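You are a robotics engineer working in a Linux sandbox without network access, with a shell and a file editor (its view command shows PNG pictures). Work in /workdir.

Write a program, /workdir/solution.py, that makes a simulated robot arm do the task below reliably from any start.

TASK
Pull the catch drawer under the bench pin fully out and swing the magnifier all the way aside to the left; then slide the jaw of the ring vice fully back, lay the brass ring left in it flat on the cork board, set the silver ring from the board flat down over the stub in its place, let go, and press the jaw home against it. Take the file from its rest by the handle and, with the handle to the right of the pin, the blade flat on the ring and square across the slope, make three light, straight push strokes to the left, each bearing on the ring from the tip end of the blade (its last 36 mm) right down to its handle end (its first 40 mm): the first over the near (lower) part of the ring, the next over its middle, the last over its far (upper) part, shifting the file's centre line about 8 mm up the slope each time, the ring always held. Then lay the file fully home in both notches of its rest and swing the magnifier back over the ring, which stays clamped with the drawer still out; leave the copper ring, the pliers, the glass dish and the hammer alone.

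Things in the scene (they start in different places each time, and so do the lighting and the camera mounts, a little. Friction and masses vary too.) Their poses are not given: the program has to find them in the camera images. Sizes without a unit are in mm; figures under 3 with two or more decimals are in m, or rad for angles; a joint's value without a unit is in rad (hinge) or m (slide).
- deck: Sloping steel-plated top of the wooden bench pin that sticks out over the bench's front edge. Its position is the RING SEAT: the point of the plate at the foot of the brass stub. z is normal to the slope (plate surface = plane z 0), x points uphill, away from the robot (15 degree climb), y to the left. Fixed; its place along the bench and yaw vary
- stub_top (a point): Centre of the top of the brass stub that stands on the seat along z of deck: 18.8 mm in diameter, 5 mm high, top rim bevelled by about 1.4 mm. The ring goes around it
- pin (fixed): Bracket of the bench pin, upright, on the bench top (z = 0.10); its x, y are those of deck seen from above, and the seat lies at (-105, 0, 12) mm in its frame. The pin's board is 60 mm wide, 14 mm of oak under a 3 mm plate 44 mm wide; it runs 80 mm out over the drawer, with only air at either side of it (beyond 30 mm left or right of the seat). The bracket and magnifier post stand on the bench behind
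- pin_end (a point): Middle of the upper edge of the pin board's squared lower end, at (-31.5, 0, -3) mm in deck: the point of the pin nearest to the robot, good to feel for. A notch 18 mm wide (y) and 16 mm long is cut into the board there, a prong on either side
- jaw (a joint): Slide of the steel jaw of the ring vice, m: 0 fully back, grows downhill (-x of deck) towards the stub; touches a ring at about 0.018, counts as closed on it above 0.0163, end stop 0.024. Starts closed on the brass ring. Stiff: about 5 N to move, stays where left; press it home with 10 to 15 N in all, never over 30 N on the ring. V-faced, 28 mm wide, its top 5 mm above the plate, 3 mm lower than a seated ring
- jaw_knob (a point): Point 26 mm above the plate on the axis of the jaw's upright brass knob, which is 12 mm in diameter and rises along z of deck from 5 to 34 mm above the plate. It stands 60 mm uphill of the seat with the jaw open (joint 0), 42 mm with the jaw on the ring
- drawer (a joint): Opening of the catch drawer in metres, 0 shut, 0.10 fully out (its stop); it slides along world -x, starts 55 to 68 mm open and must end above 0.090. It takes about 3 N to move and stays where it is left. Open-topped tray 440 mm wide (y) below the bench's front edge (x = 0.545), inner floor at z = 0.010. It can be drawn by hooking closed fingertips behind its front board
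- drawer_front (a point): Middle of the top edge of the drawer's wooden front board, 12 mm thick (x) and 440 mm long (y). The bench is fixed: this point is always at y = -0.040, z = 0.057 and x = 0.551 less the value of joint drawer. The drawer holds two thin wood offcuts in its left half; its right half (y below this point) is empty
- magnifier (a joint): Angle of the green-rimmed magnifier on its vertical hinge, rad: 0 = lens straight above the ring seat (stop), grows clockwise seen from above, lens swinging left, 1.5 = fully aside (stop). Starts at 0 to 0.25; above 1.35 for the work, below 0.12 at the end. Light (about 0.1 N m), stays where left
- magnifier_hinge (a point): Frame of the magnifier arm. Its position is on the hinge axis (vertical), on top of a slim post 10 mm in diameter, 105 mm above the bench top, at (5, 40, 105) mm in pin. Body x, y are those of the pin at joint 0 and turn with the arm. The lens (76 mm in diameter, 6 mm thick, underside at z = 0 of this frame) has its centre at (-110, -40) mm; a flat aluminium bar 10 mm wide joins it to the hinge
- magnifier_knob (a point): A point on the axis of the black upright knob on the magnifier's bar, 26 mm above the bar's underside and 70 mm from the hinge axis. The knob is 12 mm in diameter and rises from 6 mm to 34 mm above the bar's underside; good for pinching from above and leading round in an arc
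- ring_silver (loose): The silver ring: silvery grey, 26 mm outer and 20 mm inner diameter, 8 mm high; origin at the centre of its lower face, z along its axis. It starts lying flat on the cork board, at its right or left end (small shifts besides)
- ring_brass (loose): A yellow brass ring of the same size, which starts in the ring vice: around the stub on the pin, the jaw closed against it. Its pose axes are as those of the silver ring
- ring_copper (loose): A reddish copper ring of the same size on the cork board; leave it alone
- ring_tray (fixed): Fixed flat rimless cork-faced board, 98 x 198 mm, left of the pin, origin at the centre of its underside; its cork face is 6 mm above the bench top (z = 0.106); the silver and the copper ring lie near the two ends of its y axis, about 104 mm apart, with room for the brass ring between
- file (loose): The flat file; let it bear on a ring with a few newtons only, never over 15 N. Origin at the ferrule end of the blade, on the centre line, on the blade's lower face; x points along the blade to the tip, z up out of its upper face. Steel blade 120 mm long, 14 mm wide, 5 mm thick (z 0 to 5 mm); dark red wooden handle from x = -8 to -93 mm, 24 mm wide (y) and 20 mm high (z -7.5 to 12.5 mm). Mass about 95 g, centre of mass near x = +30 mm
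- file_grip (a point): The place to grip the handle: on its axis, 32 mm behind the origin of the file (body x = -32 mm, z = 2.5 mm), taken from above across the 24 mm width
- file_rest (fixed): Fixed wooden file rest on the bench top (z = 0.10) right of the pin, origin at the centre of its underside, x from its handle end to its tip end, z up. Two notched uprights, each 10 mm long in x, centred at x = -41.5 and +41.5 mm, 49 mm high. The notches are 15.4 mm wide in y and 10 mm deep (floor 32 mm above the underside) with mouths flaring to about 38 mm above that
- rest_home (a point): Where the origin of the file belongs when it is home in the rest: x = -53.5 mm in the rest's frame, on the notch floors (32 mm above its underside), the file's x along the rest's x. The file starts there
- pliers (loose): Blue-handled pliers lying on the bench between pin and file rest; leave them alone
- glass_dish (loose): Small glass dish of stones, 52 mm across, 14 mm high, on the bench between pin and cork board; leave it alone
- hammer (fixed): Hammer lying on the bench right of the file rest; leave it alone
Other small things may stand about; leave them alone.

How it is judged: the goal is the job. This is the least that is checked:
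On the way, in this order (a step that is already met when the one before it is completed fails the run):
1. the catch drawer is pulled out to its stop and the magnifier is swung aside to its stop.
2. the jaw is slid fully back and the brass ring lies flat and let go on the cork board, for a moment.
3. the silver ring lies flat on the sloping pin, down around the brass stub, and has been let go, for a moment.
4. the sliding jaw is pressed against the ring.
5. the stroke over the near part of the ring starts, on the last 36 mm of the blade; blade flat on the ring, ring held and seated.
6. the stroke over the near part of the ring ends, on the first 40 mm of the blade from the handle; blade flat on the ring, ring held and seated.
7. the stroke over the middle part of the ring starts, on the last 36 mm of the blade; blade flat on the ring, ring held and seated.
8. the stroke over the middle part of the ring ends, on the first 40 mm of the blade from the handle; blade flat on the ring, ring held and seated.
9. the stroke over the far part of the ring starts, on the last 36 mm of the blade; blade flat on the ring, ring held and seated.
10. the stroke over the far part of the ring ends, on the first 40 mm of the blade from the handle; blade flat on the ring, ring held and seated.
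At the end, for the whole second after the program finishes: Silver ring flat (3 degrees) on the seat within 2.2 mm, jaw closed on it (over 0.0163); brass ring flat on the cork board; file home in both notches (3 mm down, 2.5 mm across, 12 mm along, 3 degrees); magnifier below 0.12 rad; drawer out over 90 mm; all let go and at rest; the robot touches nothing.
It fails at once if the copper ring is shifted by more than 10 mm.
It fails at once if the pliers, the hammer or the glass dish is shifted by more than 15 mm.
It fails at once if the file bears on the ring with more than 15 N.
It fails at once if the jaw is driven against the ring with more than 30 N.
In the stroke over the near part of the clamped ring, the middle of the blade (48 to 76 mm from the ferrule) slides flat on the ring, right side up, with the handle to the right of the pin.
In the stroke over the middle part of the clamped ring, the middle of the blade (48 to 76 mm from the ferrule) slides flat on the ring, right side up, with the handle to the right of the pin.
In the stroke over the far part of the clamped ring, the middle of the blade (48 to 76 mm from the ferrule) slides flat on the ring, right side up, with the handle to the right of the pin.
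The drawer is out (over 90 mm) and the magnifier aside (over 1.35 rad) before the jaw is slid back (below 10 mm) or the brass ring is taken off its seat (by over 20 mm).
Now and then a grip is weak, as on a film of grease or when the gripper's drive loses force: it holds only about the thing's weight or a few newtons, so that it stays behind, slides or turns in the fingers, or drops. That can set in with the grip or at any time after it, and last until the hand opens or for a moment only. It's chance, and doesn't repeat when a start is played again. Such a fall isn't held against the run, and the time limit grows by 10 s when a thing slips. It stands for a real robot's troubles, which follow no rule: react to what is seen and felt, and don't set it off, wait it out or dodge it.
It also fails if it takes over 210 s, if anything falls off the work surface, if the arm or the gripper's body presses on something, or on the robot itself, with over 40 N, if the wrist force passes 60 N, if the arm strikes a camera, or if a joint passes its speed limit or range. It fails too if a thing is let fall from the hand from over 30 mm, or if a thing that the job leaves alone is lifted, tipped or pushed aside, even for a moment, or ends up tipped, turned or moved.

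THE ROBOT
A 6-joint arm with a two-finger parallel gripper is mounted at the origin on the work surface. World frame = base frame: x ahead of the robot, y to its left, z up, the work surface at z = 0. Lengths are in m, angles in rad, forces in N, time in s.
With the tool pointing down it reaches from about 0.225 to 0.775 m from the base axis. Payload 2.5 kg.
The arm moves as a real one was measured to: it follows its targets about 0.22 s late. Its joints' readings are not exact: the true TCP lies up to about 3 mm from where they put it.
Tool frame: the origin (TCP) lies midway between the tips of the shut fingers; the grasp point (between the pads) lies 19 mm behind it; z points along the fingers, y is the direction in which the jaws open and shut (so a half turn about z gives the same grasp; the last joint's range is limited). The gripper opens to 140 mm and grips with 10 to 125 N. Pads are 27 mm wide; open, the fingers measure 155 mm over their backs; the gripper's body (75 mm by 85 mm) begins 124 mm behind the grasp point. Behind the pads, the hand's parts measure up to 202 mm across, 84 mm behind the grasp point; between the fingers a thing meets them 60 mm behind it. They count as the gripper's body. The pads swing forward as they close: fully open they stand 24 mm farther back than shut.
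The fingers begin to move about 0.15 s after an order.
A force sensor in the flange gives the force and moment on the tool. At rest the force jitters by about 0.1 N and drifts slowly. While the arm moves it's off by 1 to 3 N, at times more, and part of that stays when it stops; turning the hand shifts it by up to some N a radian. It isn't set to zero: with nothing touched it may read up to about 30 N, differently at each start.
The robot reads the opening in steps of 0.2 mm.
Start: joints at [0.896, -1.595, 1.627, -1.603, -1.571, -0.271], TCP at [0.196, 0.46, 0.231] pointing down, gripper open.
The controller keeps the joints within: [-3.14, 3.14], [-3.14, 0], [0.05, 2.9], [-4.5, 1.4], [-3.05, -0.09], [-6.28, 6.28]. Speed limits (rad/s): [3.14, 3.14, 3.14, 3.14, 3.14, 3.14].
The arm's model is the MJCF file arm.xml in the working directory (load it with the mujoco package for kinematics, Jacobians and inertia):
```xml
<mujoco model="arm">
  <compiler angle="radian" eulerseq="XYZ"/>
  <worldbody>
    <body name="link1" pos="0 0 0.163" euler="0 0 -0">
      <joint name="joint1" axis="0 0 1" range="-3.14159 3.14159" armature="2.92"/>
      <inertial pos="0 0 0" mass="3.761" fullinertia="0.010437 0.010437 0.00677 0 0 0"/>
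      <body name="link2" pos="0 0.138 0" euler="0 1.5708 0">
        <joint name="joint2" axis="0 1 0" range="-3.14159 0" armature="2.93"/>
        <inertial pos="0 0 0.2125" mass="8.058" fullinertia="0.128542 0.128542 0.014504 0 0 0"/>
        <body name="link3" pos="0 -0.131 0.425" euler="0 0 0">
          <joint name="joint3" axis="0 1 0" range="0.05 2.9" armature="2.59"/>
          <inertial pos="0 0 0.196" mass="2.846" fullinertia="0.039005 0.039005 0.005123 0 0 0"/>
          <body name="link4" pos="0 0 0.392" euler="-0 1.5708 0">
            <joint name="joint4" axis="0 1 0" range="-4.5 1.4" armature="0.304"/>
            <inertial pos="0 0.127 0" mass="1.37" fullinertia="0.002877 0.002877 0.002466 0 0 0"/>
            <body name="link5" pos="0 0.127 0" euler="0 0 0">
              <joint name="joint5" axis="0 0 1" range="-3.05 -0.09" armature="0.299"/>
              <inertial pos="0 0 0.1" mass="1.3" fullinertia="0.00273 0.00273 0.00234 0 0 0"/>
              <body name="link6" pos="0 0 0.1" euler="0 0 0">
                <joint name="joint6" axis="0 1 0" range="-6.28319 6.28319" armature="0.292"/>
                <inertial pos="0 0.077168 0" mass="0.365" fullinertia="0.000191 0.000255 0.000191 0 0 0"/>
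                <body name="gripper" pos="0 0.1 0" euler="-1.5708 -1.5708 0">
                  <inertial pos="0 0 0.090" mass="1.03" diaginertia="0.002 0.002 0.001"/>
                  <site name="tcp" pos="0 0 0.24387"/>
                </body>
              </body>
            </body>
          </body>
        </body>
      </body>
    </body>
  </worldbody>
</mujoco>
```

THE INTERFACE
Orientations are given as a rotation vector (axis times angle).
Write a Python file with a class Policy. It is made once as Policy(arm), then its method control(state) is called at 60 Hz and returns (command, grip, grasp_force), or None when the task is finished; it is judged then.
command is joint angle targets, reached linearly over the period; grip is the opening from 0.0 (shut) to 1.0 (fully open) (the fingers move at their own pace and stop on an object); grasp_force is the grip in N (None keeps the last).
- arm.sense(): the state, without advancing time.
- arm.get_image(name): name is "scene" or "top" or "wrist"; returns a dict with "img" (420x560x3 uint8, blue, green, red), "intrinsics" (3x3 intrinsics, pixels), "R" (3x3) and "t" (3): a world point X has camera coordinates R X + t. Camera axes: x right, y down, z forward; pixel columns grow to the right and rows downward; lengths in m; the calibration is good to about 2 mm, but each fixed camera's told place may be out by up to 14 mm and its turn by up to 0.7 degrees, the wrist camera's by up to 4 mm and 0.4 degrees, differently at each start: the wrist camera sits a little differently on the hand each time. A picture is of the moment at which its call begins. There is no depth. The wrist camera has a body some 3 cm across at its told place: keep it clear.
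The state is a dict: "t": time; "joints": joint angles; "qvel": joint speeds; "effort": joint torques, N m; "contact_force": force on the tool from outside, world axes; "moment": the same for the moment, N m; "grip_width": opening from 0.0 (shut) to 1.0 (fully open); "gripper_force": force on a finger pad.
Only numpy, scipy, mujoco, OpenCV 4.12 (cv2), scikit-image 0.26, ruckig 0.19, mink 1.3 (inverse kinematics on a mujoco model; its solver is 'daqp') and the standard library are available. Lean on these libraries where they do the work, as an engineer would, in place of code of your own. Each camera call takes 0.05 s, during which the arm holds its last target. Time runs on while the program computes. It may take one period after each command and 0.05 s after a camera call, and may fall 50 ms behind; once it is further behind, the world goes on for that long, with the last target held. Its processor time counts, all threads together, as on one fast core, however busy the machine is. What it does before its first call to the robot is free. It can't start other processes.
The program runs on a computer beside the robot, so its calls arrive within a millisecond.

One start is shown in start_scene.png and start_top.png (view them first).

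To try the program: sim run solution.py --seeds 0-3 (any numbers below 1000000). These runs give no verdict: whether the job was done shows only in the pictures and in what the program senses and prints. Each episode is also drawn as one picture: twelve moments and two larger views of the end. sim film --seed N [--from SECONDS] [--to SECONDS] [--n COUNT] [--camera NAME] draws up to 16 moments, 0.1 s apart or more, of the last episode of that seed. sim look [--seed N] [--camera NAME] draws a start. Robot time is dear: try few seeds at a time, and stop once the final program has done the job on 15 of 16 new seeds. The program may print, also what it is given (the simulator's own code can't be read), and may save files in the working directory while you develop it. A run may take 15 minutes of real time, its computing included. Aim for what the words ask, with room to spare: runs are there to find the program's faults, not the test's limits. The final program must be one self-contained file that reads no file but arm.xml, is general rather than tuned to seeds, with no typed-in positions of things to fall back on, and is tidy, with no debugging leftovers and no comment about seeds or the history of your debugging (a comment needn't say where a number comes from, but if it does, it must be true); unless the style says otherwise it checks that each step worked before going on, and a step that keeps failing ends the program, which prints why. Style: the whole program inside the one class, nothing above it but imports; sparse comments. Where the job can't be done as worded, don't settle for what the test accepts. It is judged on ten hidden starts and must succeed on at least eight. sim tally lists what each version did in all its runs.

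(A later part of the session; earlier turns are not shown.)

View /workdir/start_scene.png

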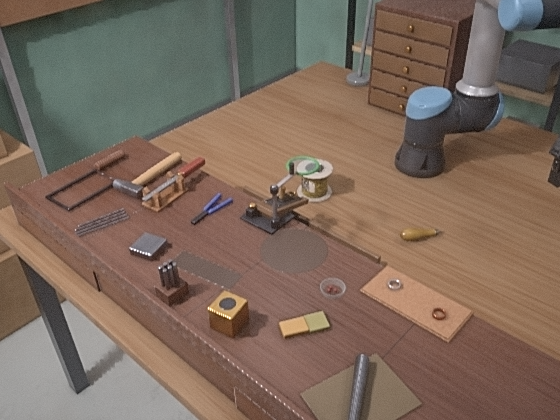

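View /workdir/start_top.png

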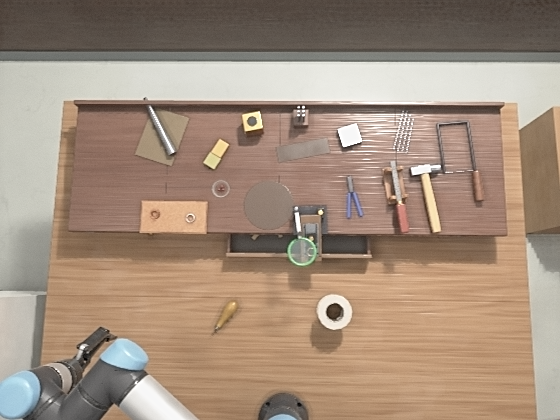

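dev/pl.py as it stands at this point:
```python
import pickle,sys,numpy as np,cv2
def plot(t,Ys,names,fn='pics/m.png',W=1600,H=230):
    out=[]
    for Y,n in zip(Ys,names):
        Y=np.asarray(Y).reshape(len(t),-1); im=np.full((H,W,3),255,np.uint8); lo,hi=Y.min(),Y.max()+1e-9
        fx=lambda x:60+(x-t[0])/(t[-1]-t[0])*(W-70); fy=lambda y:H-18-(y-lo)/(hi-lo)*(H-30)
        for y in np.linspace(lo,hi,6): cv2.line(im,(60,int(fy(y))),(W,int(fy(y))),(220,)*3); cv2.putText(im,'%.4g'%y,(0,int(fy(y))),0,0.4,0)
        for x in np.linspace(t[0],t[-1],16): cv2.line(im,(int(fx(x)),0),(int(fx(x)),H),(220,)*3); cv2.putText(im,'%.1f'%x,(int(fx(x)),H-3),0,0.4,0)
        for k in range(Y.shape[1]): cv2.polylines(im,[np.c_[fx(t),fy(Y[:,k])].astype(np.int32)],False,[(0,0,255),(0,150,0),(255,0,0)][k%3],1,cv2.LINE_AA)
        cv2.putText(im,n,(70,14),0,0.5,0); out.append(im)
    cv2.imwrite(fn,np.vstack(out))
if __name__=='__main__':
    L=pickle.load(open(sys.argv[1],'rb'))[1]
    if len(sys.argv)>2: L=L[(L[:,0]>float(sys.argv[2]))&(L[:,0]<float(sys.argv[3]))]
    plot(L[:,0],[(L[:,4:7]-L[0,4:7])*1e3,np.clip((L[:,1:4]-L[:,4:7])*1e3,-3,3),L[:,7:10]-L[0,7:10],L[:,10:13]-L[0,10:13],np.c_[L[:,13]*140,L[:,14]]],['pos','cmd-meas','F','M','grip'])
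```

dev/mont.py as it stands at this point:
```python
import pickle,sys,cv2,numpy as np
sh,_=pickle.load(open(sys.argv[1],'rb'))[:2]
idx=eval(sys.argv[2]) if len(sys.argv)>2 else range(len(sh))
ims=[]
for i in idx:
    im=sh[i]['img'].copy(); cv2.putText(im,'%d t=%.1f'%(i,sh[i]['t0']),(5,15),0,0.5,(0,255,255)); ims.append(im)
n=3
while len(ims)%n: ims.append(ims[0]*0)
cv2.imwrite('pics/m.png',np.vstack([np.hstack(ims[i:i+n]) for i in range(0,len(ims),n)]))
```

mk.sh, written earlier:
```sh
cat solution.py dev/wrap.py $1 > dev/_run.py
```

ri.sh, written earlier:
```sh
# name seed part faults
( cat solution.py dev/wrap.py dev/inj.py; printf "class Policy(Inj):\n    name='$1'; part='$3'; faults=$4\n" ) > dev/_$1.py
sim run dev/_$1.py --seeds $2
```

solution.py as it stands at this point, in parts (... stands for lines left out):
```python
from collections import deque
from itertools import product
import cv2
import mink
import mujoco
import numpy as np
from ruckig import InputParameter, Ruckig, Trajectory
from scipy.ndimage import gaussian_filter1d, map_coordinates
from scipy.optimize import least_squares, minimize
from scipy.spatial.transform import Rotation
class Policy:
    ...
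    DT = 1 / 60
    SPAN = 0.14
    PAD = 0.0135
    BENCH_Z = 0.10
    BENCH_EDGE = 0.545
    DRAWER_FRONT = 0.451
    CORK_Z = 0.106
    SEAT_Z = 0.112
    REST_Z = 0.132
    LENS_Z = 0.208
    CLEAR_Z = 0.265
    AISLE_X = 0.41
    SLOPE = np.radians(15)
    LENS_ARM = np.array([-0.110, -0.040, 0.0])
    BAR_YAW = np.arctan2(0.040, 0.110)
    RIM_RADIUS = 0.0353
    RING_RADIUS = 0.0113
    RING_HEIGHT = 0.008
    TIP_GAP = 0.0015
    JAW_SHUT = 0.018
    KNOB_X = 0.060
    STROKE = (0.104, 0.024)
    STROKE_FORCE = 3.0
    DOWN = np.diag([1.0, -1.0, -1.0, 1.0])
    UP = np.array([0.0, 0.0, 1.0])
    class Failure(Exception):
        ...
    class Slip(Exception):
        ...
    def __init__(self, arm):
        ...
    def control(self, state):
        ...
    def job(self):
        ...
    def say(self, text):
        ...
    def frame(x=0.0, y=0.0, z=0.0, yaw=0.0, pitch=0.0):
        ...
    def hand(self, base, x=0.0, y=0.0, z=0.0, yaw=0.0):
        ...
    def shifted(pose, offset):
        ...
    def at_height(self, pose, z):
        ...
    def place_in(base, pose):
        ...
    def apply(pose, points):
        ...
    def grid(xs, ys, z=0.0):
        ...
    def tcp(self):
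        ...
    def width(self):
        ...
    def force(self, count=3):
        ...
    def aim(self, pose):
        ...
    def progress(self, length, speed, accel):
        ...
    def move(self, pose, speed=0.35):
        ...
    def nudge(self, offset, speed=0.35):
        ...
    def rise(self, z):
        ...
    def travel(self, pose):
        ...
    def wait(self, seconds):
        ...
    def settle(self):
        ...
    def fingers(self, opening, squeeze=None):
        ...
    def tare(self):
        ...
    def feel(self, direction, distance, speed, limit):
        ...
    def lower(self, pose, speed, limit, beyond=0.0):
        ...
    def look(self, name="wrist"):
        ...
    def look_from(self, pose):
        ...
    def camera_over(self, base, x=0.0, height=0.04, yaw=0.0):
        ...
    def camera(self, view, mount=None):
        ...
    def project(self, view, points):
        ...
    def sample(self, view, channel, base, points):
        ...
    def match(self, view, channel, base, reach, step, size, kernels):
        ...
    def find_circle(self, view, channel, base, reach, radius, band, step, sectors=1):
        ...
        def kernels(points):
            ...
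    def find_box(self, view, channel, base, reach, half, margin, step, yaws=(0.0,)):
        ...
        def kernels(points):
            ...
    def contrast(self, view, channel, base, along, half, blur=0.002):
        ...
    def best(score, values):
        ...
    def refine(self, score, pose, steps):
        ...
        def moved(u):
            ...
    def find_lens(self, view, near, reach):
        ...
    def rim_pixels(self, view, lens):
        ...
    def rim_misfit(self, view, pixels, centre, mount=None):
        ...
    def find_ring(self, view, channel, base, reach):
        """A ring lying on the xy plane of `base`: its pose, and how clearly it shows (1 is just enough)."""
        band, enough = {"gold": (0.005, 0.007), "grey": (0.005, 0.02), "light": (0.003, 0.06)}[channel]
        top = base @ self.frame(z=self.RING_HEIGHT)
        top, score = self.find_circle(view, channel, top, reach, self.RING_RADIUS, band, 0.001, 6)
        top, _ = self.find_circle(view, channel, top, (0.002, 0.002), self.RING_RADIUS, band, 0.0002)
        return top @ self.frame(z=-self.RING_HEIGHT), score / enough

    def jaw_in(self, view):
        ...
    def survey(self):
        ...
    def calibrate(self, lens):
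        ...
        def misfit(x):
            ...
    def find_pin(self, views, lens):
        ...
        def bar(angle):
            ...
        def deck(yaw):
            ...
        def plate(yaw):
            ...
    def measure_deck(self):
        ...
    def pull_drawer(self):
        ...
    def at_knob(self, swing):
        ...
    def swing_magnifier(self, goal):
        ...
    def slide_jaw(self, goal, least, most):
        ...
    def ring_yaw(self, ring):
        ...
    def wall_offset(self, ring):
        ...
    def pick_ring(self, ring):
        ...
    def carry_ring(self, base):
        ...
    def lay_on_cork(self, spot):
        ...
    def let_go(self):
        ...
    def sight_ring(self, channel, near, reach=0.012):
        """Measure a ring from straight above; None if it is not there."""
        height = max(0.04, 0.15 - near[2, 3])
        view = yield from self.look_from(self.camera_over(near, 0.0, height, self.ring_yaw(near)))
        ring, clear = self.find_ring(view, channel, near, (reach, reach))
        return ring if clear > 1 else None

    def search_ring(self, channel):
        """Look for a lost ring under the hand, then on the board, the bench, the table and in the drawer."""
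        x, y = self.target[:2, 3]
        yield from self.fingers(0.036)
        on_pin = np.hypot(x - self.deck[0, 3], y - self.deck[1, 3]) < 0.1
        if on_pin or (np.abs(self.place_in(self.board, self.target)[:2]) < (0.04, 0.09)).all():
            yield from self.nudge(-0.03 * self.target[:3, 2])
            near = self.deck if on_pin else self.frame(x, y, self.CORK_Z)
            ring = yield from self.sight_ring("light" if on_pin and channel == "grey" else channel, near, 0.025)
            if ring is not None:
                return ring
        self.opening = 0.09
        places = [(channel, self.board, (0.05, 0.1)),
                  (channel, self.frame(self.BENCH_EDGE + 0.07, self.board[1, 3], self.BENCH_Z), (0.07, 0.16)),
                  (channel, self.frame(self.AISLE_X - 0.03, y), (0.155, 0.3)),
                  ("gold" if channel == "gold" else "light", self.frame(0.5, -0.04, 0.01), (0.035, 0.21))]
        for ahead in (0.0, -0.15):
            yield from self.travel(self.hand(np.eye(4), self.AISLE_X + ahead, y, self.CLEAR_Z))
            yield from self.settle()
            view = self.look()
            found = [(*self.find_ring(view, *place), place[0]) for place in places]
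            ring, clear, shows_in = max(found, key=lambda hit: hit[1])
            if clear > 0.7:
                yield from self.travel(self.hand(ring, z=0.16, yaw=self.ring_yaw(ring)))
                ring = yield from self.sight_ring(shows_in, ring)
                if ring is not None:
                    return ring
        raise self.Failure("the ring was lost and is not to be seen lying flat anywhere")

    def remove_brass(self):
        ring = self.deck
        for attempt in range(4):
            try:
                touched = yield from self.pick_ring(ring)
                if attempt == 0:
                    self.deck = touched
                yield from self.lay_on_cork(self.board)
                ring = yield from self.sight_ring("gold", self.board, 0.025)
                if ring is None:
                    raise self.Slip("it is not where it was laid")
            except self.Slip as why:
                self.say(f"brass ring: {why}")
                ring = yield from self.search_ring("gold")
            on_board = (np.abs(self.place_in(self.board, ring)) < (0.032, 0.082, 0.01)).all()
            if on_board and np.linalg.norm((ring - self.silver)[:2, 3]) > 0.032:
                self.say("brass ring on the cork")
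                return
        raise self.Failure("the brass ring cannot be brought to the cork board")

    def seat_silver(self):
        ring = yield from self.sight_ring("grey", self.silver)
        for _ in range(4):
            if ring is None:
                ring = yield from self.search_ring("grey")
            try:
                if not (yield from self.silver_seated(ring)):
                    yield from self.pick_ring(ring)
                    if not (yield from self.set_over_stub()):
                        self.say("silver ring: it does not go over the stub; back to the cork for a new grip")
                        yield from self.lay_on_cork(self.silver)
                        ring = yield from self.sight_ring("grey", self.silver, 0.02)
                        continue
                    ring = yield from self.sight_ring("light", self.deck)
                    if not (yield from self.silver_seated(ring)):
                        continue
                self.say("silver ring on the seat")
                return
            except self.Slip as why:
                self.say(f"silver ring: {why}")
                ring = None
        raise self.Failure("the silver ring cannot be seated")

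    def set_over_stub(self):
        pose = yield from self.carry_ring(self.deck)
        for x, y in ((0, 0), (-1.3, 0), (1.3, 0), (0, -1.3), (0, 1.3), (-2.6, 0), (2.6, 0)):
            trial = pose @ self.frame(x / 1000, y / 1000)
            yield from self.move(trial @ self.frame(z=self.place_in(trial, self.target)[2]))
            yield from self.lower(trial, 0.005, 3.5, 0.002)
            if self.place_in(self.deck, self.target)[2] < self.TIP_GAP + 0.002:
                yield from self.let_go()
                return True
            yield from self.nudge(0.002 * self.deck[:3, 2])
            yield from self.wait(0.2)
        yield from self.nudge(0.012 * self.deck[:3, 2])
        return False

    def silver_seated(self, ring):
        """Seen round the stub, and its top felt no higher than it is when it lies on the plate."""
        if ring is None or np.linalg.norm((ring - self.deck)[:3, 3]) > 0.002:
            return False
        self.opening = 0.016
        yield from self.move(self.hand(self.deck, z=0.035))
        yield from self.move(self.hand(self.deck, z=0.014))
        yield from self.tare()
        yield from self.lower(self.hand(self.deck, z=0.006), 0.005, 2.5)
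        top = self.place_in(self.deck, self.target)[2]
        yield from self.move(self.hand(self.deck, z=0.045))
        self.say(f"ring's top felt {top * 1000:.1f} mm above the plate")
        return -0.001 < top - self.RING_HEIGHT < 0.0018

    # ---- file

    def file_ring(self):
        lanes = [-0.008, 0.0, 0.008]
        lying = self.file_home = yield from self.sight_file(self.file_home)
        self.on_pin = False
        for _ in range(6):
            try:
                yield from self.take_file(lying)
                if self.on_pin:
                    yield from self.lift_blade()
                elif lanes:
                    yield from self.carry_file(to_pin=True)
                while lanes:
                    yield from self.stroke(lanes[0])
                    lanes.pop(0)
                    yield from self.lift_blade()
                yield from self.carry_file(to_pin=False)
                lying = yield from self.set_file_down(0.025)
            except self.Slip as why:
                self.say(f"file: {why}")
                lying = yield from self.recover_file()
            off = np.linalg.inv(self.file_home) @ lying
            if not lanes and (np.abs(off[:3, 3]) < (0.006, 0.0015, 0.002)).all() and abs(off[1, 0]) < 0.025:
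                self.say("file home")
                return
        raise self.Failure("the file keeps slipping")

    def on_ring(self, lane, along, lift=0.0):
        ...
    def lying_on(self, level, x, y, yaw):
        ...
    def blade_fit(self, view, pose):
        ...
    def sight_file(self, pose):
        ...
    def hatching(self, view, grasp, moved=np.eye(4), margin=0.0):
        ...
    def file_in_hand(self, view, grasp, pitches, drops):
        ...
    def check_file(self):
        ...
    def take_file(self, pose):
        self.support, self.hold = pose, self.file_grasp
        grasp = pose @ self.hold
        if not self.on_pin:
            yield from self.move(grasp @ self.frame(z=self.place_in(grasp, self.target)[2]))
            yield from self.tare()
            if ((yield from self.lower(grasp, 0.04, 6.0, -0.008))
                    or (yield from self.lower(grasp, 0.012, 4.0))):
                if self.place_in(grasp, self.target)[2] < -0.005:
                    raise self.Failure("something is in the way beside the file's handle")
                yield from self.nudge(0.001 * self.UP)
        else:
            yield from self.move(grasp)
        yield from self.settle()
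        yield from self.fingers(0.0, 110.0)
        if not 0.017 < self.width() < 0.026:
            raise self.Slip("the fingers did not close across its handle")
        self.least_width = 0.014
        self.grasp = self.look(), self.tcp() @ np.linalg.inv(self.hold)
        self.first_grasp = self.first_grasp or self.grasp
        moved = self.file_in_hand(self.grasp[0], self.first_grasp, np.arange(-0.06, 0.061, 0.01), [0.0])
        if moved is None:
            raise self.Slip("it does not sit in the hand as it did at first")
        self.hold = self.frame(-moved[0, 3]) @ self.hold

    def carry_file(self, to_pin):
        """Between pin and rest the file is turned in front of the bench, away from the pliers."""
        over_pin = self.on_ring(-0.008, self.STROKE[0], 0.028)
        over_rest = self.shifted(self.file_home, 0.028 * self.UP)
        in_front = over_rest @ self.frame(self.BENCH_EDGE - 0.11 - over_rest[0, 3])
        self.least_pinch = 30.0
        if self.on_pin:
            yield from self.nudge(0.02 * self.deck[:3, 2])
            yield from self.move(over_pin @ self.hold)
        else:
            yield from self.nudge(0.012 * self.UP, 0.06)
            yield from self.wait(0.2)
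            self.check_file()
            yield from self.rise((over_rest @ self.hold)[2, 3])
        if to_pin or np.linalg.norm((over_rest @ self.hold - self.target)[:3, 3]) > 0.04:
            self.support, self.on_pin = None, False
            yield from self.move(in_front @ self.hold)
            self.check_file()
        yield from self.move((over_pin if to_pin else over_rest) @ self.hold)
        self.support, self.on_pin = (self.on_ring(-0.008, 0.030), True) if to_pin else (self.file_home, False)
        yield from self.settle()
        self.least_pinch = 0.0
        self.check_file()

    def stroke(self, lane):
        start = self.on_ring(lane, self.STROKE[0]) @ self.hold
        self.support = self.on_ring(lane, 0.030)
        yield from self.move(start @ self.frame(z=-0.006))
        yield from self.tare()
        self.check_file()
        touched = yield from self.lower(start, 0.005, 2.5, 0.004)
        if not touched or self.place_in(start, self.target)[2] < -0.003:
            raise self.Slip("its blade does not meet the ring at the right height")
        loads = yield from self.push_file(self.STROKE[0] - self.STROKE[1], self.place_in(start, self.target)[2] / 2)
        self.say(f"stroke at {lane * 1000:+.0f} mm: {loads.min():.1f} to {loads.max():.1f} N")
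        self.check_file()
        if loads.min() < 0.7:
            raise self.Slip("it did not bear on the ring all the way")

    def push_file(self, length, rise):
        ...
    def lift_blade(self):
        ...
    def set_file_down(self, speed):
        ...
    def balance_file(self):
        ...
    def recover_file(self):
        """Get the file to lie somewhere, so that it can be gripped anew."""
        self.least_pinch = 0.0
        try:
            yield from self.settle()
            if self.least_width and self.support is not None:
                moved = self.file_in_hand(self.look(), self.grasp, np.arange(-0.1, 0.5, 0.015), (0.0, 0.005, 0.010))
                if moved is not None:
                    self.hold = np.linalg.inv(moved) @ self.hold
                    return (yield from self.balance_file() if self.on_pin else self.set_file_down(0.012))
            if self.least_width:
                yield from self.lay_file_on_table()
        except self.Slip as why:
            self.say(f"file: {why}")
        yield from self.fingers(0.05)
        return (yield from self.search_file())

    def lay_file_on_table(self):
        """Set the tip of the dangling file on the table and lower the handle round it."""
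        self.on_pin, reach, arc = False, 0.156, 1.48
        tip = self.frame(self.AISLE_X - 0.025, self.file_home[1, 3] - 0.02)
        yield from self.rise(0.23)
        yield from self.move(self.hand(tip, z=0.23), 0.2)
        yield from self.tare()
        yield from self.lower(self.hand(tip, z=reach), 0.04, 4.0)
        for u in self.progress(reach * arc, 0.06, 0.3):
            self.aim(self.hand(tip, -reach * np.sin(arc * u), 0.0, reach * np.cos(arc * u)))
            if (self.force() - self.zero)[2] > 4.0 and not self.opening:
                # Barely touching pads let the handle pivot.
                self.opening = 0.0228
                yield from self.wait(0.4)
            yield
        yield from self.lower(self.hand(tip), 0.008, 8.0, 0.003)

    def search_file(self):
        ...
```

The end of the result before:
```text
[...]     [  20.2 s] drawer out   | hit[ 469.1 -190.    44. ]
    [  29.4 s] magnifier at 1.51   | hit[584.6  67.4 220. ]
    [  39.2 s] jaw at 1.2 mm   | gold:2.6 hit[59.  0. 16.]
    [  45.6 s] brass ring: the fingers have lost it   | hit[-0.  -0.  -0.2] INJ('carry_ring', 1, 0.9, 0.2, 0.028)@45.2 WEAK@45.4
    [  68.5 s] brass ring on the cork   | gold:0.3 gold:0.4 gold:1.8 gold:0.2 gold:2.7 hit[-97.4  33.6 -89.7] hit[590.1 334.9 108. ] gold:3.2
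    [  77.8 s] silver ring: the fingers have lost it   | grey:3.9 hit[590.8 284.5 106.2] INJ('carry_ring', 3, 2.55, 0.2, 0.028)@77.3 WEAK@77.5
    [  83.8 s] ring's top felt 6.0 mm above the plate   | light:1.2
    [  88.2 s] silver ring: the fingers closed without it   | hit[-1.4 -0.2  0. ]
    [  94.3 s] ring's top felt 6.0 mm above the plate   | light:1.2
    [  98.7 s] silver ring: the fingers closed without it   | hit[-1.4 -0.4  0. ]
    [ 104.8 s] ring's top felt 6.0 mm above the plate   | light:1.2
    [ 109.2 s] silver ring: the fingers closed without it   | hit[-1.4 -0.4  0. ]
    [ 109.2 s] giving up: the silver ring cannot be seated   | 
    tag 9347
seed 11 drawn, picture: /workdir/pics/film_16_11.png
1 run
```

```bash
cd /workdir; python dev/pl.py data/a_4081.pkl 44 86; cp pics/m.png pics/m0.png; python dev/mont.py data/b_9347.pkl 'range(11,18)'; sim film --seed 10 --from 94 --to 108 --n 16;  sim film --seed 11 --from 77.2 --to 78.4 --n 12 --camera wrist
```

View /workdir/pics/m0.png

View /workdir/pics/m.png

```text
picture: /workdir/pics/part_1_10.png
picture: /workdir/pics/part_2_11.png
```

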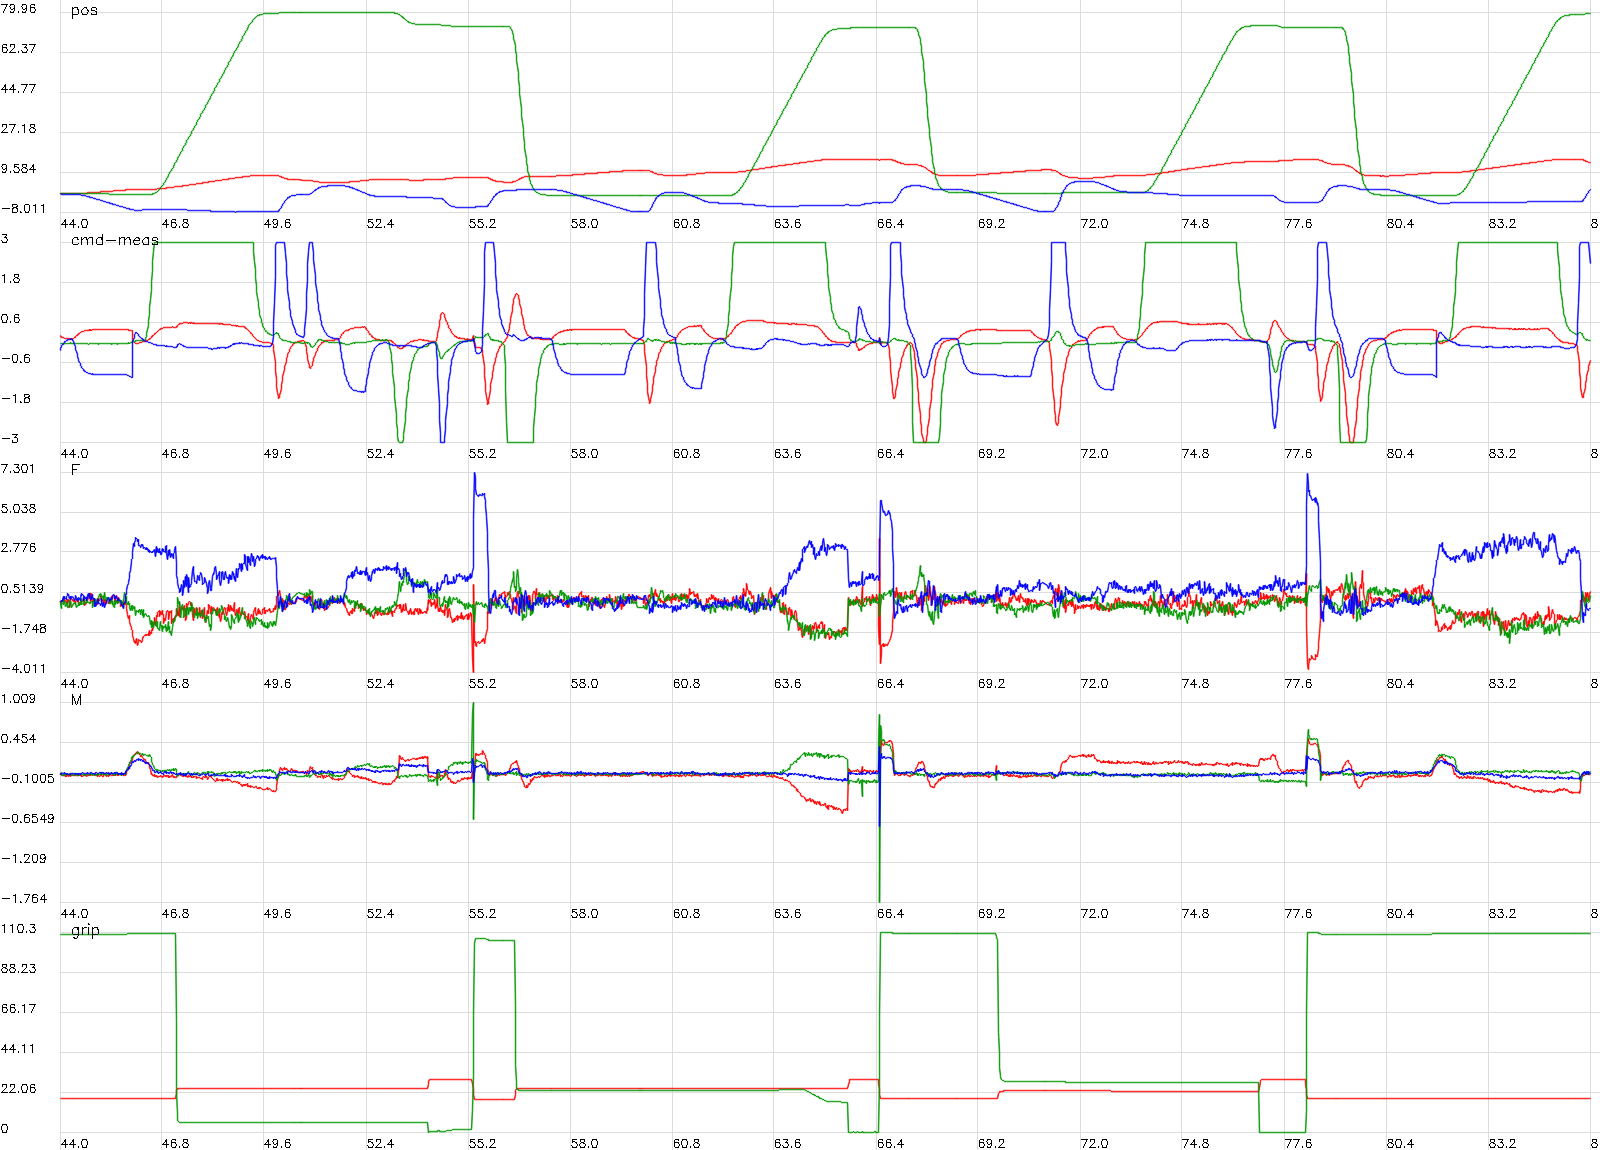

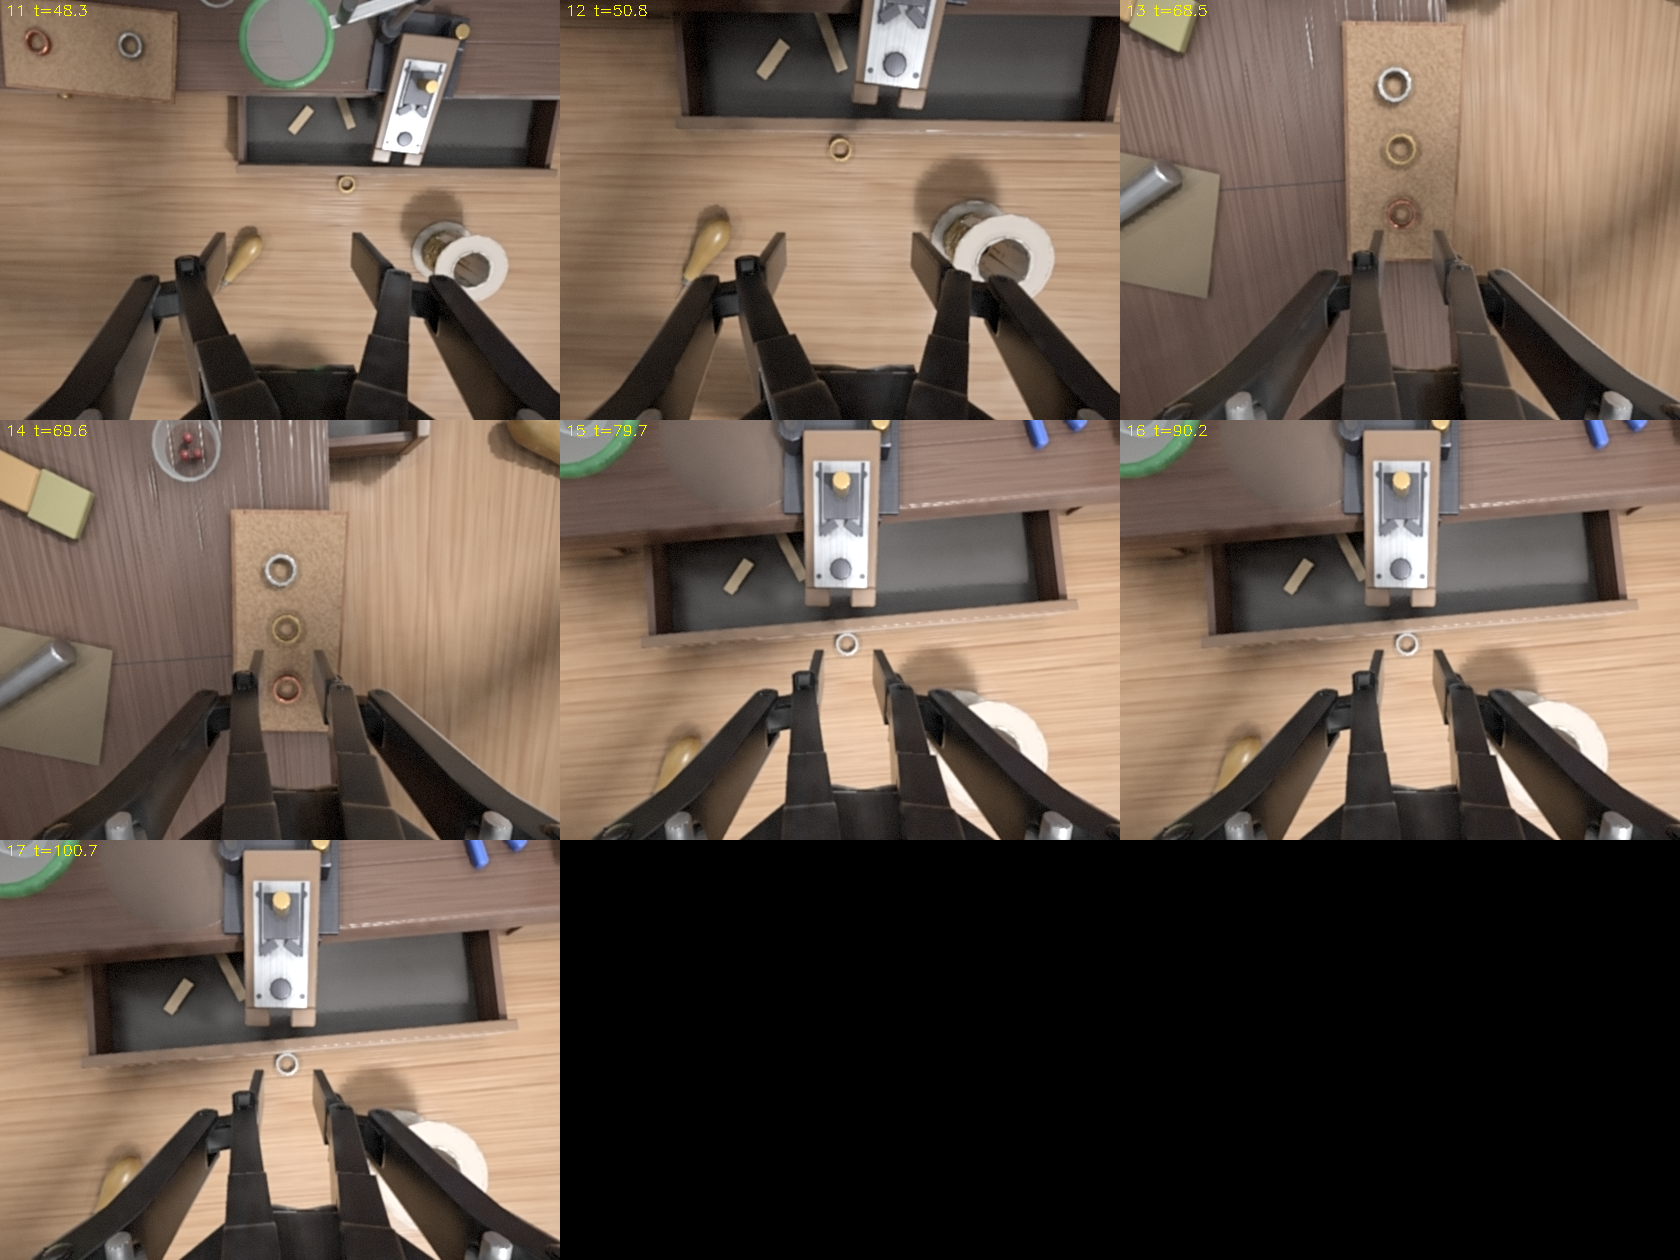

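View /workdir/pics/part_1_10.png

```bash
cd /workdir; python dev/pl.py data/a_4081.pkl 93 127
```

View /workdir/pics/m.png

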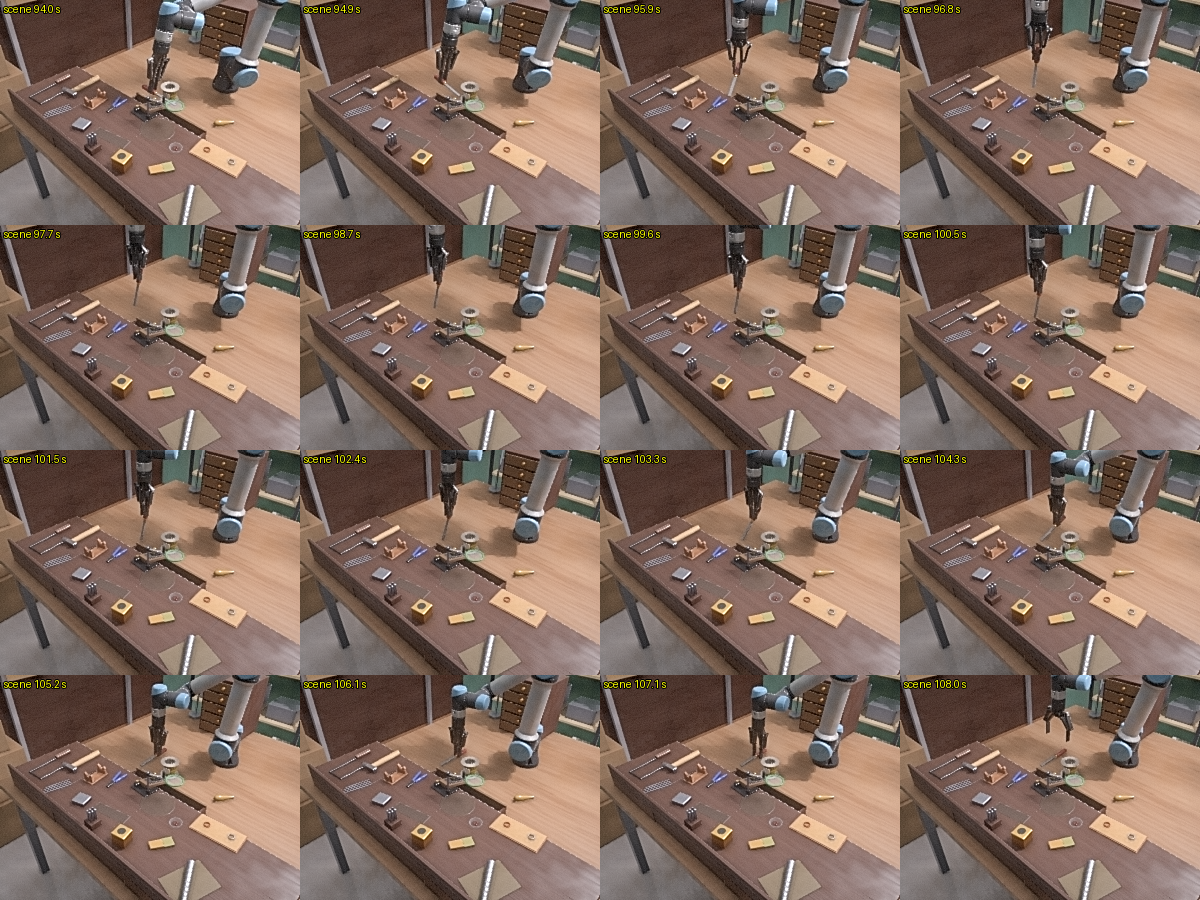

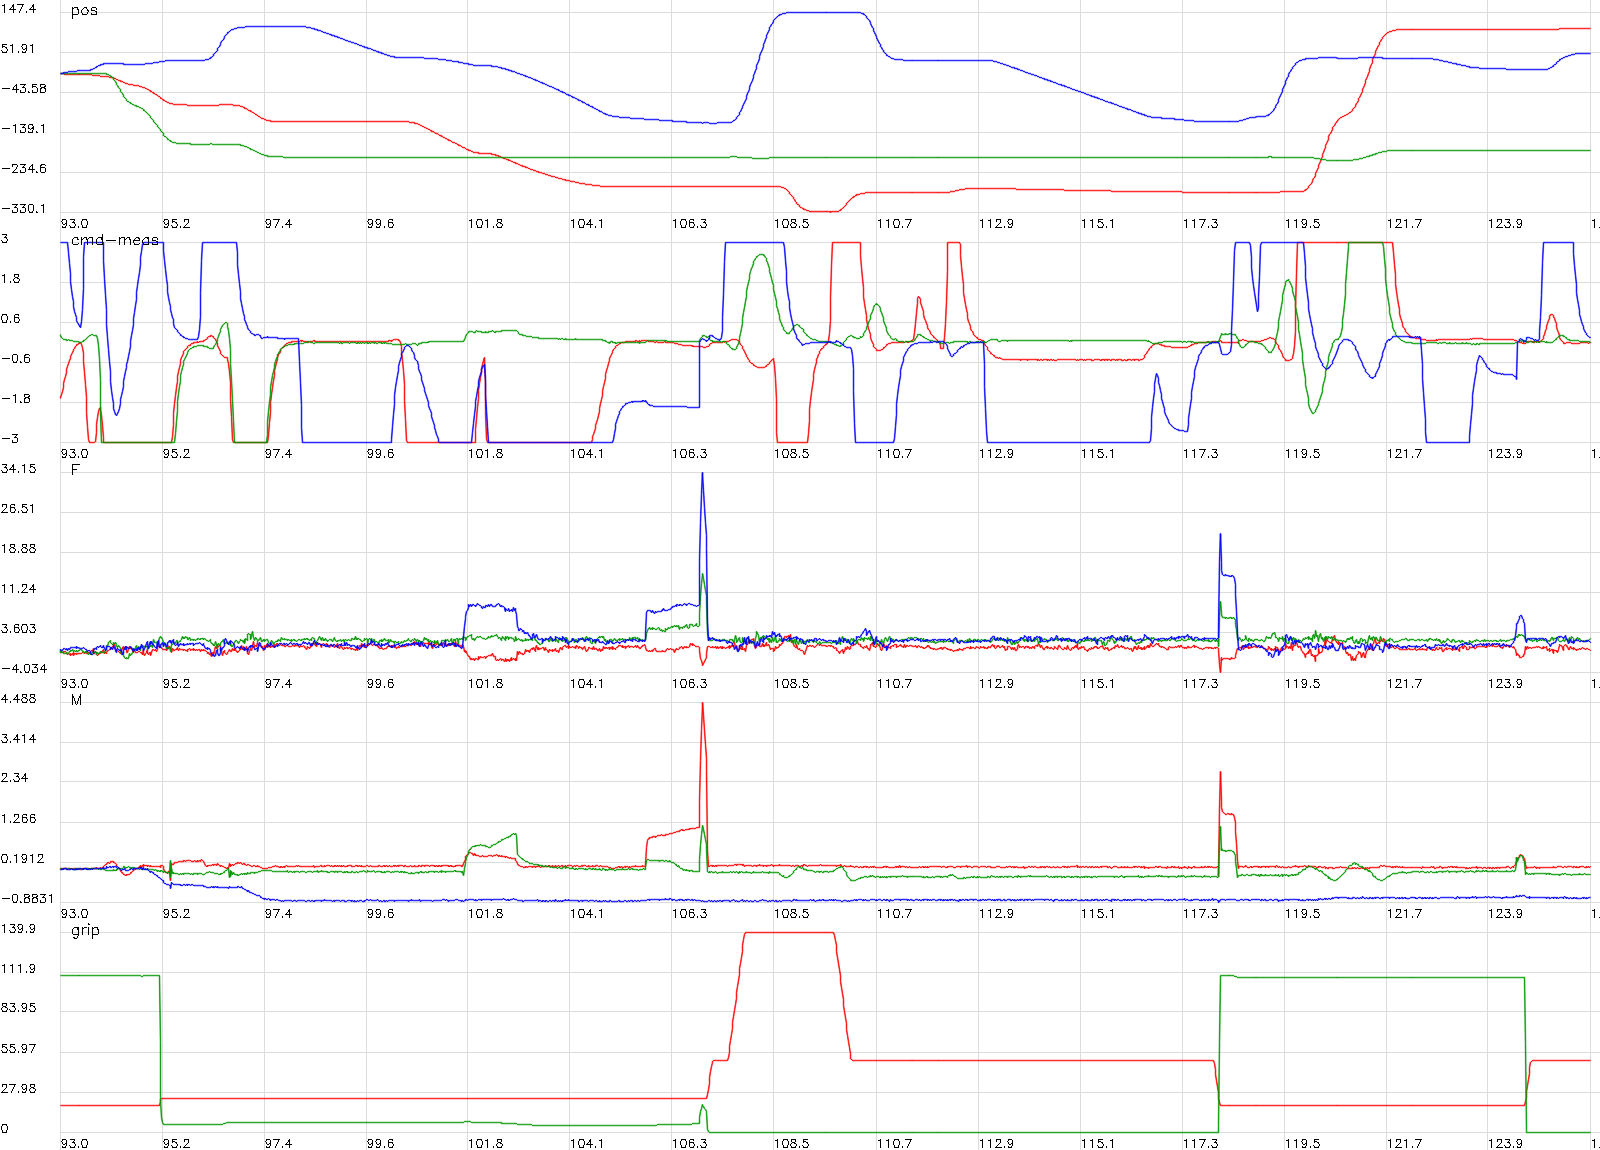

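```bash
cd /workdir; cat > dev/e.py <<'E'
s=open('solution.py').read()
def rep(a,b):
    global s
    assert s.count(a)==1,(s.count(a),a)
    s=s.replace(a,b)
def sec(a,b,new):
    global s
    i=s.index(a); j=s.index(b,i); s=s[:i]+new+s[j:]
rep("np.arange(-0.06, 0.061, 0.01), [0.0])","np.linspace(-0.09, 0.09, 37), [0.0])")
rep("self.hold = self.frame(-moved[0, 3]) @ self.hold","self.hold = np.linalg.inv(moved) @ self.hold")
rep("self.least_pinch = 30.0","self.least_pinch = 12.0")
rep("start @ self.frame(z=-0.006)","start @ self.frame(z=-0.007)")
rep("self.lower(start, 0.005, 2.5, 0.004)","self.lower(start, 0.005, 2.5, 0.005)")
rep("self.target)[2] < -0.003:","self.target)[2] < -0.004:")
rep("yield from self.lower(self.hand(tip), 0.008, 8.0, 0.003)","yield from self.lower(self.hand(tip, z=0.003), 0.006, 4.0)")
rep('"light": (0.003, 0.06)','"light": (0.003, 0.085)')
rep("def search_ring(self, channel):","def search_ring(self, channel, nearby=True):")
rep("        if on_pin or (np.abs(self.place_in(self.board, self.target)[:2]) < (0.04, 0.09)).all():",
    "        on_board = (np.abs(self.place_in(self.board, self.target)[:2]) < (0.04, 0.09)).all()\n        if nearby and (on_pin or on_board):")
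sec("    def seat_silver","    def set_over_stub",'''    def seat_silver(self):
        ring = yield from self.sight_ring("grey", self.silver)
        for _ in range(7):
            if ring is None:
                ring = yield from self.search_ring("grey")
            if np.linalg.norm((ring - self.deck)[:3, 3]) < 0.002:
                top = yield from self.feel_ring_top()
                if top is None:
                    ring = yield from self.search_ring("grey", nearby=False)
                elif top < self.RING_HEIGHT + 0.0018:
                    self.say("silver ring on the seat")
                    return
            try:
                yield from self.pick_ring(ring)
                if (yield from self.set_over_stub()):
                    ring = yield from self.sight_ring("light", self.deck)
                    ring = self.deck if ring is None else ring
                else:
                    self.say("silver ring: it does not go over the stub; back to the cork for a new grip")
                    yield from self.lay_on_cork(self.silver)
                    ring = yield from self.sight_ring("grey", self.silver, 0.02)
            except self.Slip as why:
                self.say(f"silver ring: {why}")
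                ring = None
        raise self.Failure("the silver ring cannot be seated")

''')
sec("    def silver_seated","    # ---- file",'''    def feel_ring_top(self):
        """Height above the plate of the ring round the stub; None if there is none."""
        self.opening = 0.016
        yield from self.move(self.hand(self.deck, z=0.035))
        yield from self.move(self.hand(self.deck, z=0.016))
        yield from self.tare()
        touched = yield from self.lower(self.hand(self.deck, z=0.0065), 0.005, 2.5)
        top = self.place_in(self.deck, self.target)[2]
        yield from self.move(self.hand(self.deck, z=0.045))
        return top if touched else None

''')
rep("        for _ in range(6):\n            try:\n                yield from self.take_file","        for _ in range(8):\n            try:\n                yield from self.take_file")
rep("for attempt in range(4):","for attempt in range(6):")
open('solution.py','w').write(s)
E
python dev/e.py && sh dev/ri.sh b 12 ring "[('carry_ring',1,0.0,0.2,0.028),('set_over_stub',1,2.75,0.2,0.028)]"; sh dev/mk.sh; sim run dev/_run.py --seeds 13-16
```

```text
seed 12: ran (51.86 s, 0.07 s of it while the program computed)
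  peaks (forces smoothed over 0.04 s; joint_speed as a share of its limit): {'wrist_N': 19.12, 'joint_speed': 0.63}
  printed:
    [  13.1 s] seat at [0.494 0.013], yaw -0.07, magnifier at 0.04   | box-tan:0.140 box-crimson:0.039 box-tan:0.115 grey:3.7
    [  20.2 s] drawer out   | hit[ 469.1 -190.    44. ]
    [  29.6 s] magnifier at 1.50   | hit[582.4 111.8 220. ]
    [  39.7 s] jaw at 0.4 mm   | gold:1.5 hit[59.8  0.  16. ]
    [  45.3 s] brass ring: the fingers have lost it   | hit[ 0.  -0.  -0.2] INJ('carry_ring', 1, 0.0, 0.2, 0.028)@44.9 WEAK@45.0
    [  50.5 s] giving up: the ring was lost and is not to be seen lying flat anywhere   | gold:0.4 gold:0.4 gold:0.4 gold:0.7 gold:0.2 gold:0.1 gold:0.1 gold:0.7 gold:0.3
    tag 5055
seed 12 drawn, picture: /workdir/pics/film_17_12.png
1 run
seed 13: ran (131.33 s, 0.07 s of it while the program computed)
  peaks (forces smoothed over 0.04 s; joint_speed as a share of its limit): {'wrist_N': 18.77, 'joint_speed': 0.7}
  printed:
    [  13.1 s] seat at [0.497 0.002], yaw -0.04, magnifier at 0.03   | box-tan:0.088 box-crimson:0.038 box-tan:0.074 grey:3.1
    [  20.2 s] drawer out   | hit[ 469.1 -190.    44. ]
    [  29.7 s] magnifier at 1.51   | hit[584. 103. 220.]
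    [  39.7 s] jaw at 0.6 mm   | gold:2.7 hit[59.5 -0.  16. ]
    [  52.1 s] brass ring on the cork   | hit[-0.  -0.  -0.2] WEAK@44.6 hit[588.  335.  110.2] gold:3.3
    [  70.1 s] silver ring on the seat   | grey:4.2 hit[587.8 287.9 106.2] hit[0.  0.  1.6] light:2.6 hit[0.  0.  8.7]
    [  78.2 s] jaw at 19.4 mm   | hit[39.8  0.  16. ]
    [  96.3 s] stroke at -8 mm: 2.3 to 3.7 N   | box-red:0.053 box-red:0.063 inhand [0. 0. 0.] 0.0deg hit[  -8.  -136.     2.2]
    [ 103.8 s] stroke at +0 mm: 2.5 to 3.6 N   | hit[  -0.  -136.     2.2]
    [ 111.4 s] stroke at +8 mm: 2.5 to 3.7 N   | hit[   8.  -136.     2.3]
    [ 120.1 s] file home   | hit[ 619.6 -321.2  127.5] box-red:0.059
    [ 130.0 s] magnifier at -0.01   | hit[70.4 16.5 93.3]
    [ 130.0 s] done   | 
    tag 3136
seed 14: ran (131.53 s, 0.07 s of it while the program computed)
  peaks (forces smoothed over 0.04 s; joint_speed as a share of its limit): {'wrist_N': 19.95, 'joint_speed': 0.66}
  printed:
    [  13.2 s] seat at [ 0.497 -0.06 ], yaw 0.07, magnifier at 0.21   | box-tan:0.148 box-crimson:0.036 box-tan:0.107 grey:3.0
    [  20.2 s] drawer out   | hit[ -53.1 -127.9  -56.2]
    [  29.3 s] magnifier at 1.50   | hit[571.7  49.9 220. ]
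    [  39.5 s] jaw at 0.0 mm   | gold:2.9 hit[60.6  0.  16. ]
    [  52.4 s] brass ring on the cork   | hit[ 0.  -0.  -0.3] hit[597. 327. 108.] gold:2.7
    [  70.7 s] silver ring on the seat   | grey:3.7 hit[586.1 381.4 106.3] hit[-0.  -0.   1.6] light:2.3 hit[0.  0.  8.7]
    [  78.6 s] jaw at 18.8 mm   | hit[40.4  0.  16. ]
    [  96.8 s] stroke at -8 mm: 2.7 to 3.6 N   | box-red:0.071 box-red:0.083 inhand [0. 0. 0.] 0.0deg hit[  -8.  -136.     2.3]
    [ 104.3 s] stroke at +0 mm: 2.4 to 3.7 N   | hit[  -0.  -136.     2.4]
    [ 111.8 s] stroke at +8 mm: 2.5 to 3.6 N   | hit[   8.  -136.     2.3]
    [ 120.5 s] file home   | hit[ 623.3 -336.3  127.4] box-red:0.078
    [ 130.2 s] magnifier at 0.00   | hit[70.9 16.2 93.3]
    [ 130.2 s] done   | 
    tag 7732
seed 15: ran (131.37 s, 0.07 s of it while the program computed)
  peaks (forces smoothed over 0.04 s; joint_speed as a share of its limit): {'wrist_N': 19.65, 'joint_speed': 0.65}
  printed:
    [  13.1 s] seat at [0.497 0.002], yaw -0.09, magnifier at 0.01   | box-tan:0.115 box-crimson:0.016 box-tan:0.077 grey:3.2
    [  20.2 s] drawer out   | hit[ 469.1 -190.    44. ]
    [  29.6 s] magnifier at 1.50   | hit[587.8  99.  220. ]
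    [  39.8 s] jaw at -0.0 mm   | gold:2.1 hit[60.4  0.  16. ]
    [  52.5 s] brass ring on the cork   | hit[-0.  -0.  -0.2] hit[596.  318.  107.9] gold:3.3
    [  70.7 s] silver ring on the seat   | grey:3.8 hit[602.2 372.6 106.3] hit[0.  0.  1.6] light:2.4 hit[-0.  -0.   8.7]
    [  78.6 s] jaw at 19.4 mm   | hit[40.5 -0.  16. ]
    [  96.5 s] stroke at -8 mm: 2.4 to 3.8 N   | box-red:0.063 box-red:0.081 inhand [0. 0. 0.] 0.0deg hit[  -8.  -136.     2.4]
    [ 104.1 s] stroke at +0 mm: 2.7 to 3.5 N   | hit[   0.  -136.     2.2]
    [ 111.6 s] stroke at +8 mm: 2.5 to 3.8 N   | hit[   8.  -136.     2.4]
    [ 120.2 s] file home   | hit[ 614.7 -298.2  127.5] box-red:0.075
    [ 130.0 s] magnifier at -0.00   | hit[70.3 16.6 93.2]
    [ 130.0 s] done   | 
    tag 2643
seed 16: ran (131.2 s, 0.07 s of it while the program computed)
  peaks (forces smoothed over 0.04 s; joint_speed as a share of its limit): {'wrist_N': 19.27, 'joint_speed': 0.64}
  printed:
    [  13.1 s] seat at [ 0.495 -0.042], yaw -0.03, magnifier at 0.25   | box-tan:0.073 box-crimson:0.046 box-tan:0.047 grey:2.8
    [  20.1 s] drawer out   | hit[ 469.1 -190.    44. ]
    [  29.3 s] magnifier at 1.50   | hit[580.6  59.5 220. ]
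    [  39.3 s] jaw at 0.6 mm   | gold:3.2 hit[59.8 -0.  16. ]
    [  52.1 s] brass ring on the cork   | hit[-0.  -0.  -0.3] hit[595.  315.  107.9] gold:4.0
    [  70.3 s] silver ring on the seat   | grey:3.6 hit[594.5 367.2 106.3] hit[0.  0.  1.6] light:3.0 hit[-0.  -0.   8.7]
    [  78.3 s] jaw at 19.4 mm   | hit[39.9  0.  16. ]
    [  96.5 s] stroke at -8 mm: 2.6 to 3.6 N   | box-red:0.051 box-red:0.059 inhand [0. 0. 0.] 0.0deg hit[  -8.  -136.     2.1]
    [ 104.0 s] stroke at +0 mm: 2.4 to 3.7 N   | hit[  -0.  -136.     2.3]
    [ 111.6 s] stroke at +8 mm: 2.5 to 3.5 N   | hit[   8.  -136.     2.2]
    [ 120.2 s] file home   | hit[ 611.1 -319.5  127.4] box-red:0.056
    [ 129.8 s] magnifier at 0.00   | hit[70.6 16.4 93.3]
    [ 129.8 s] done   | 
    tag 6910
seed 13 drawn, picture: /workdir/pics/film_21_13.png
seed 14 drawn, picture: /workdir/pics/film_21_14.png
seed 15 drawn, picture: /workdir/pics/film_21_15.png
seed 16 drawn, picture: /workdir/pics/film_21_16.png
4 run
```

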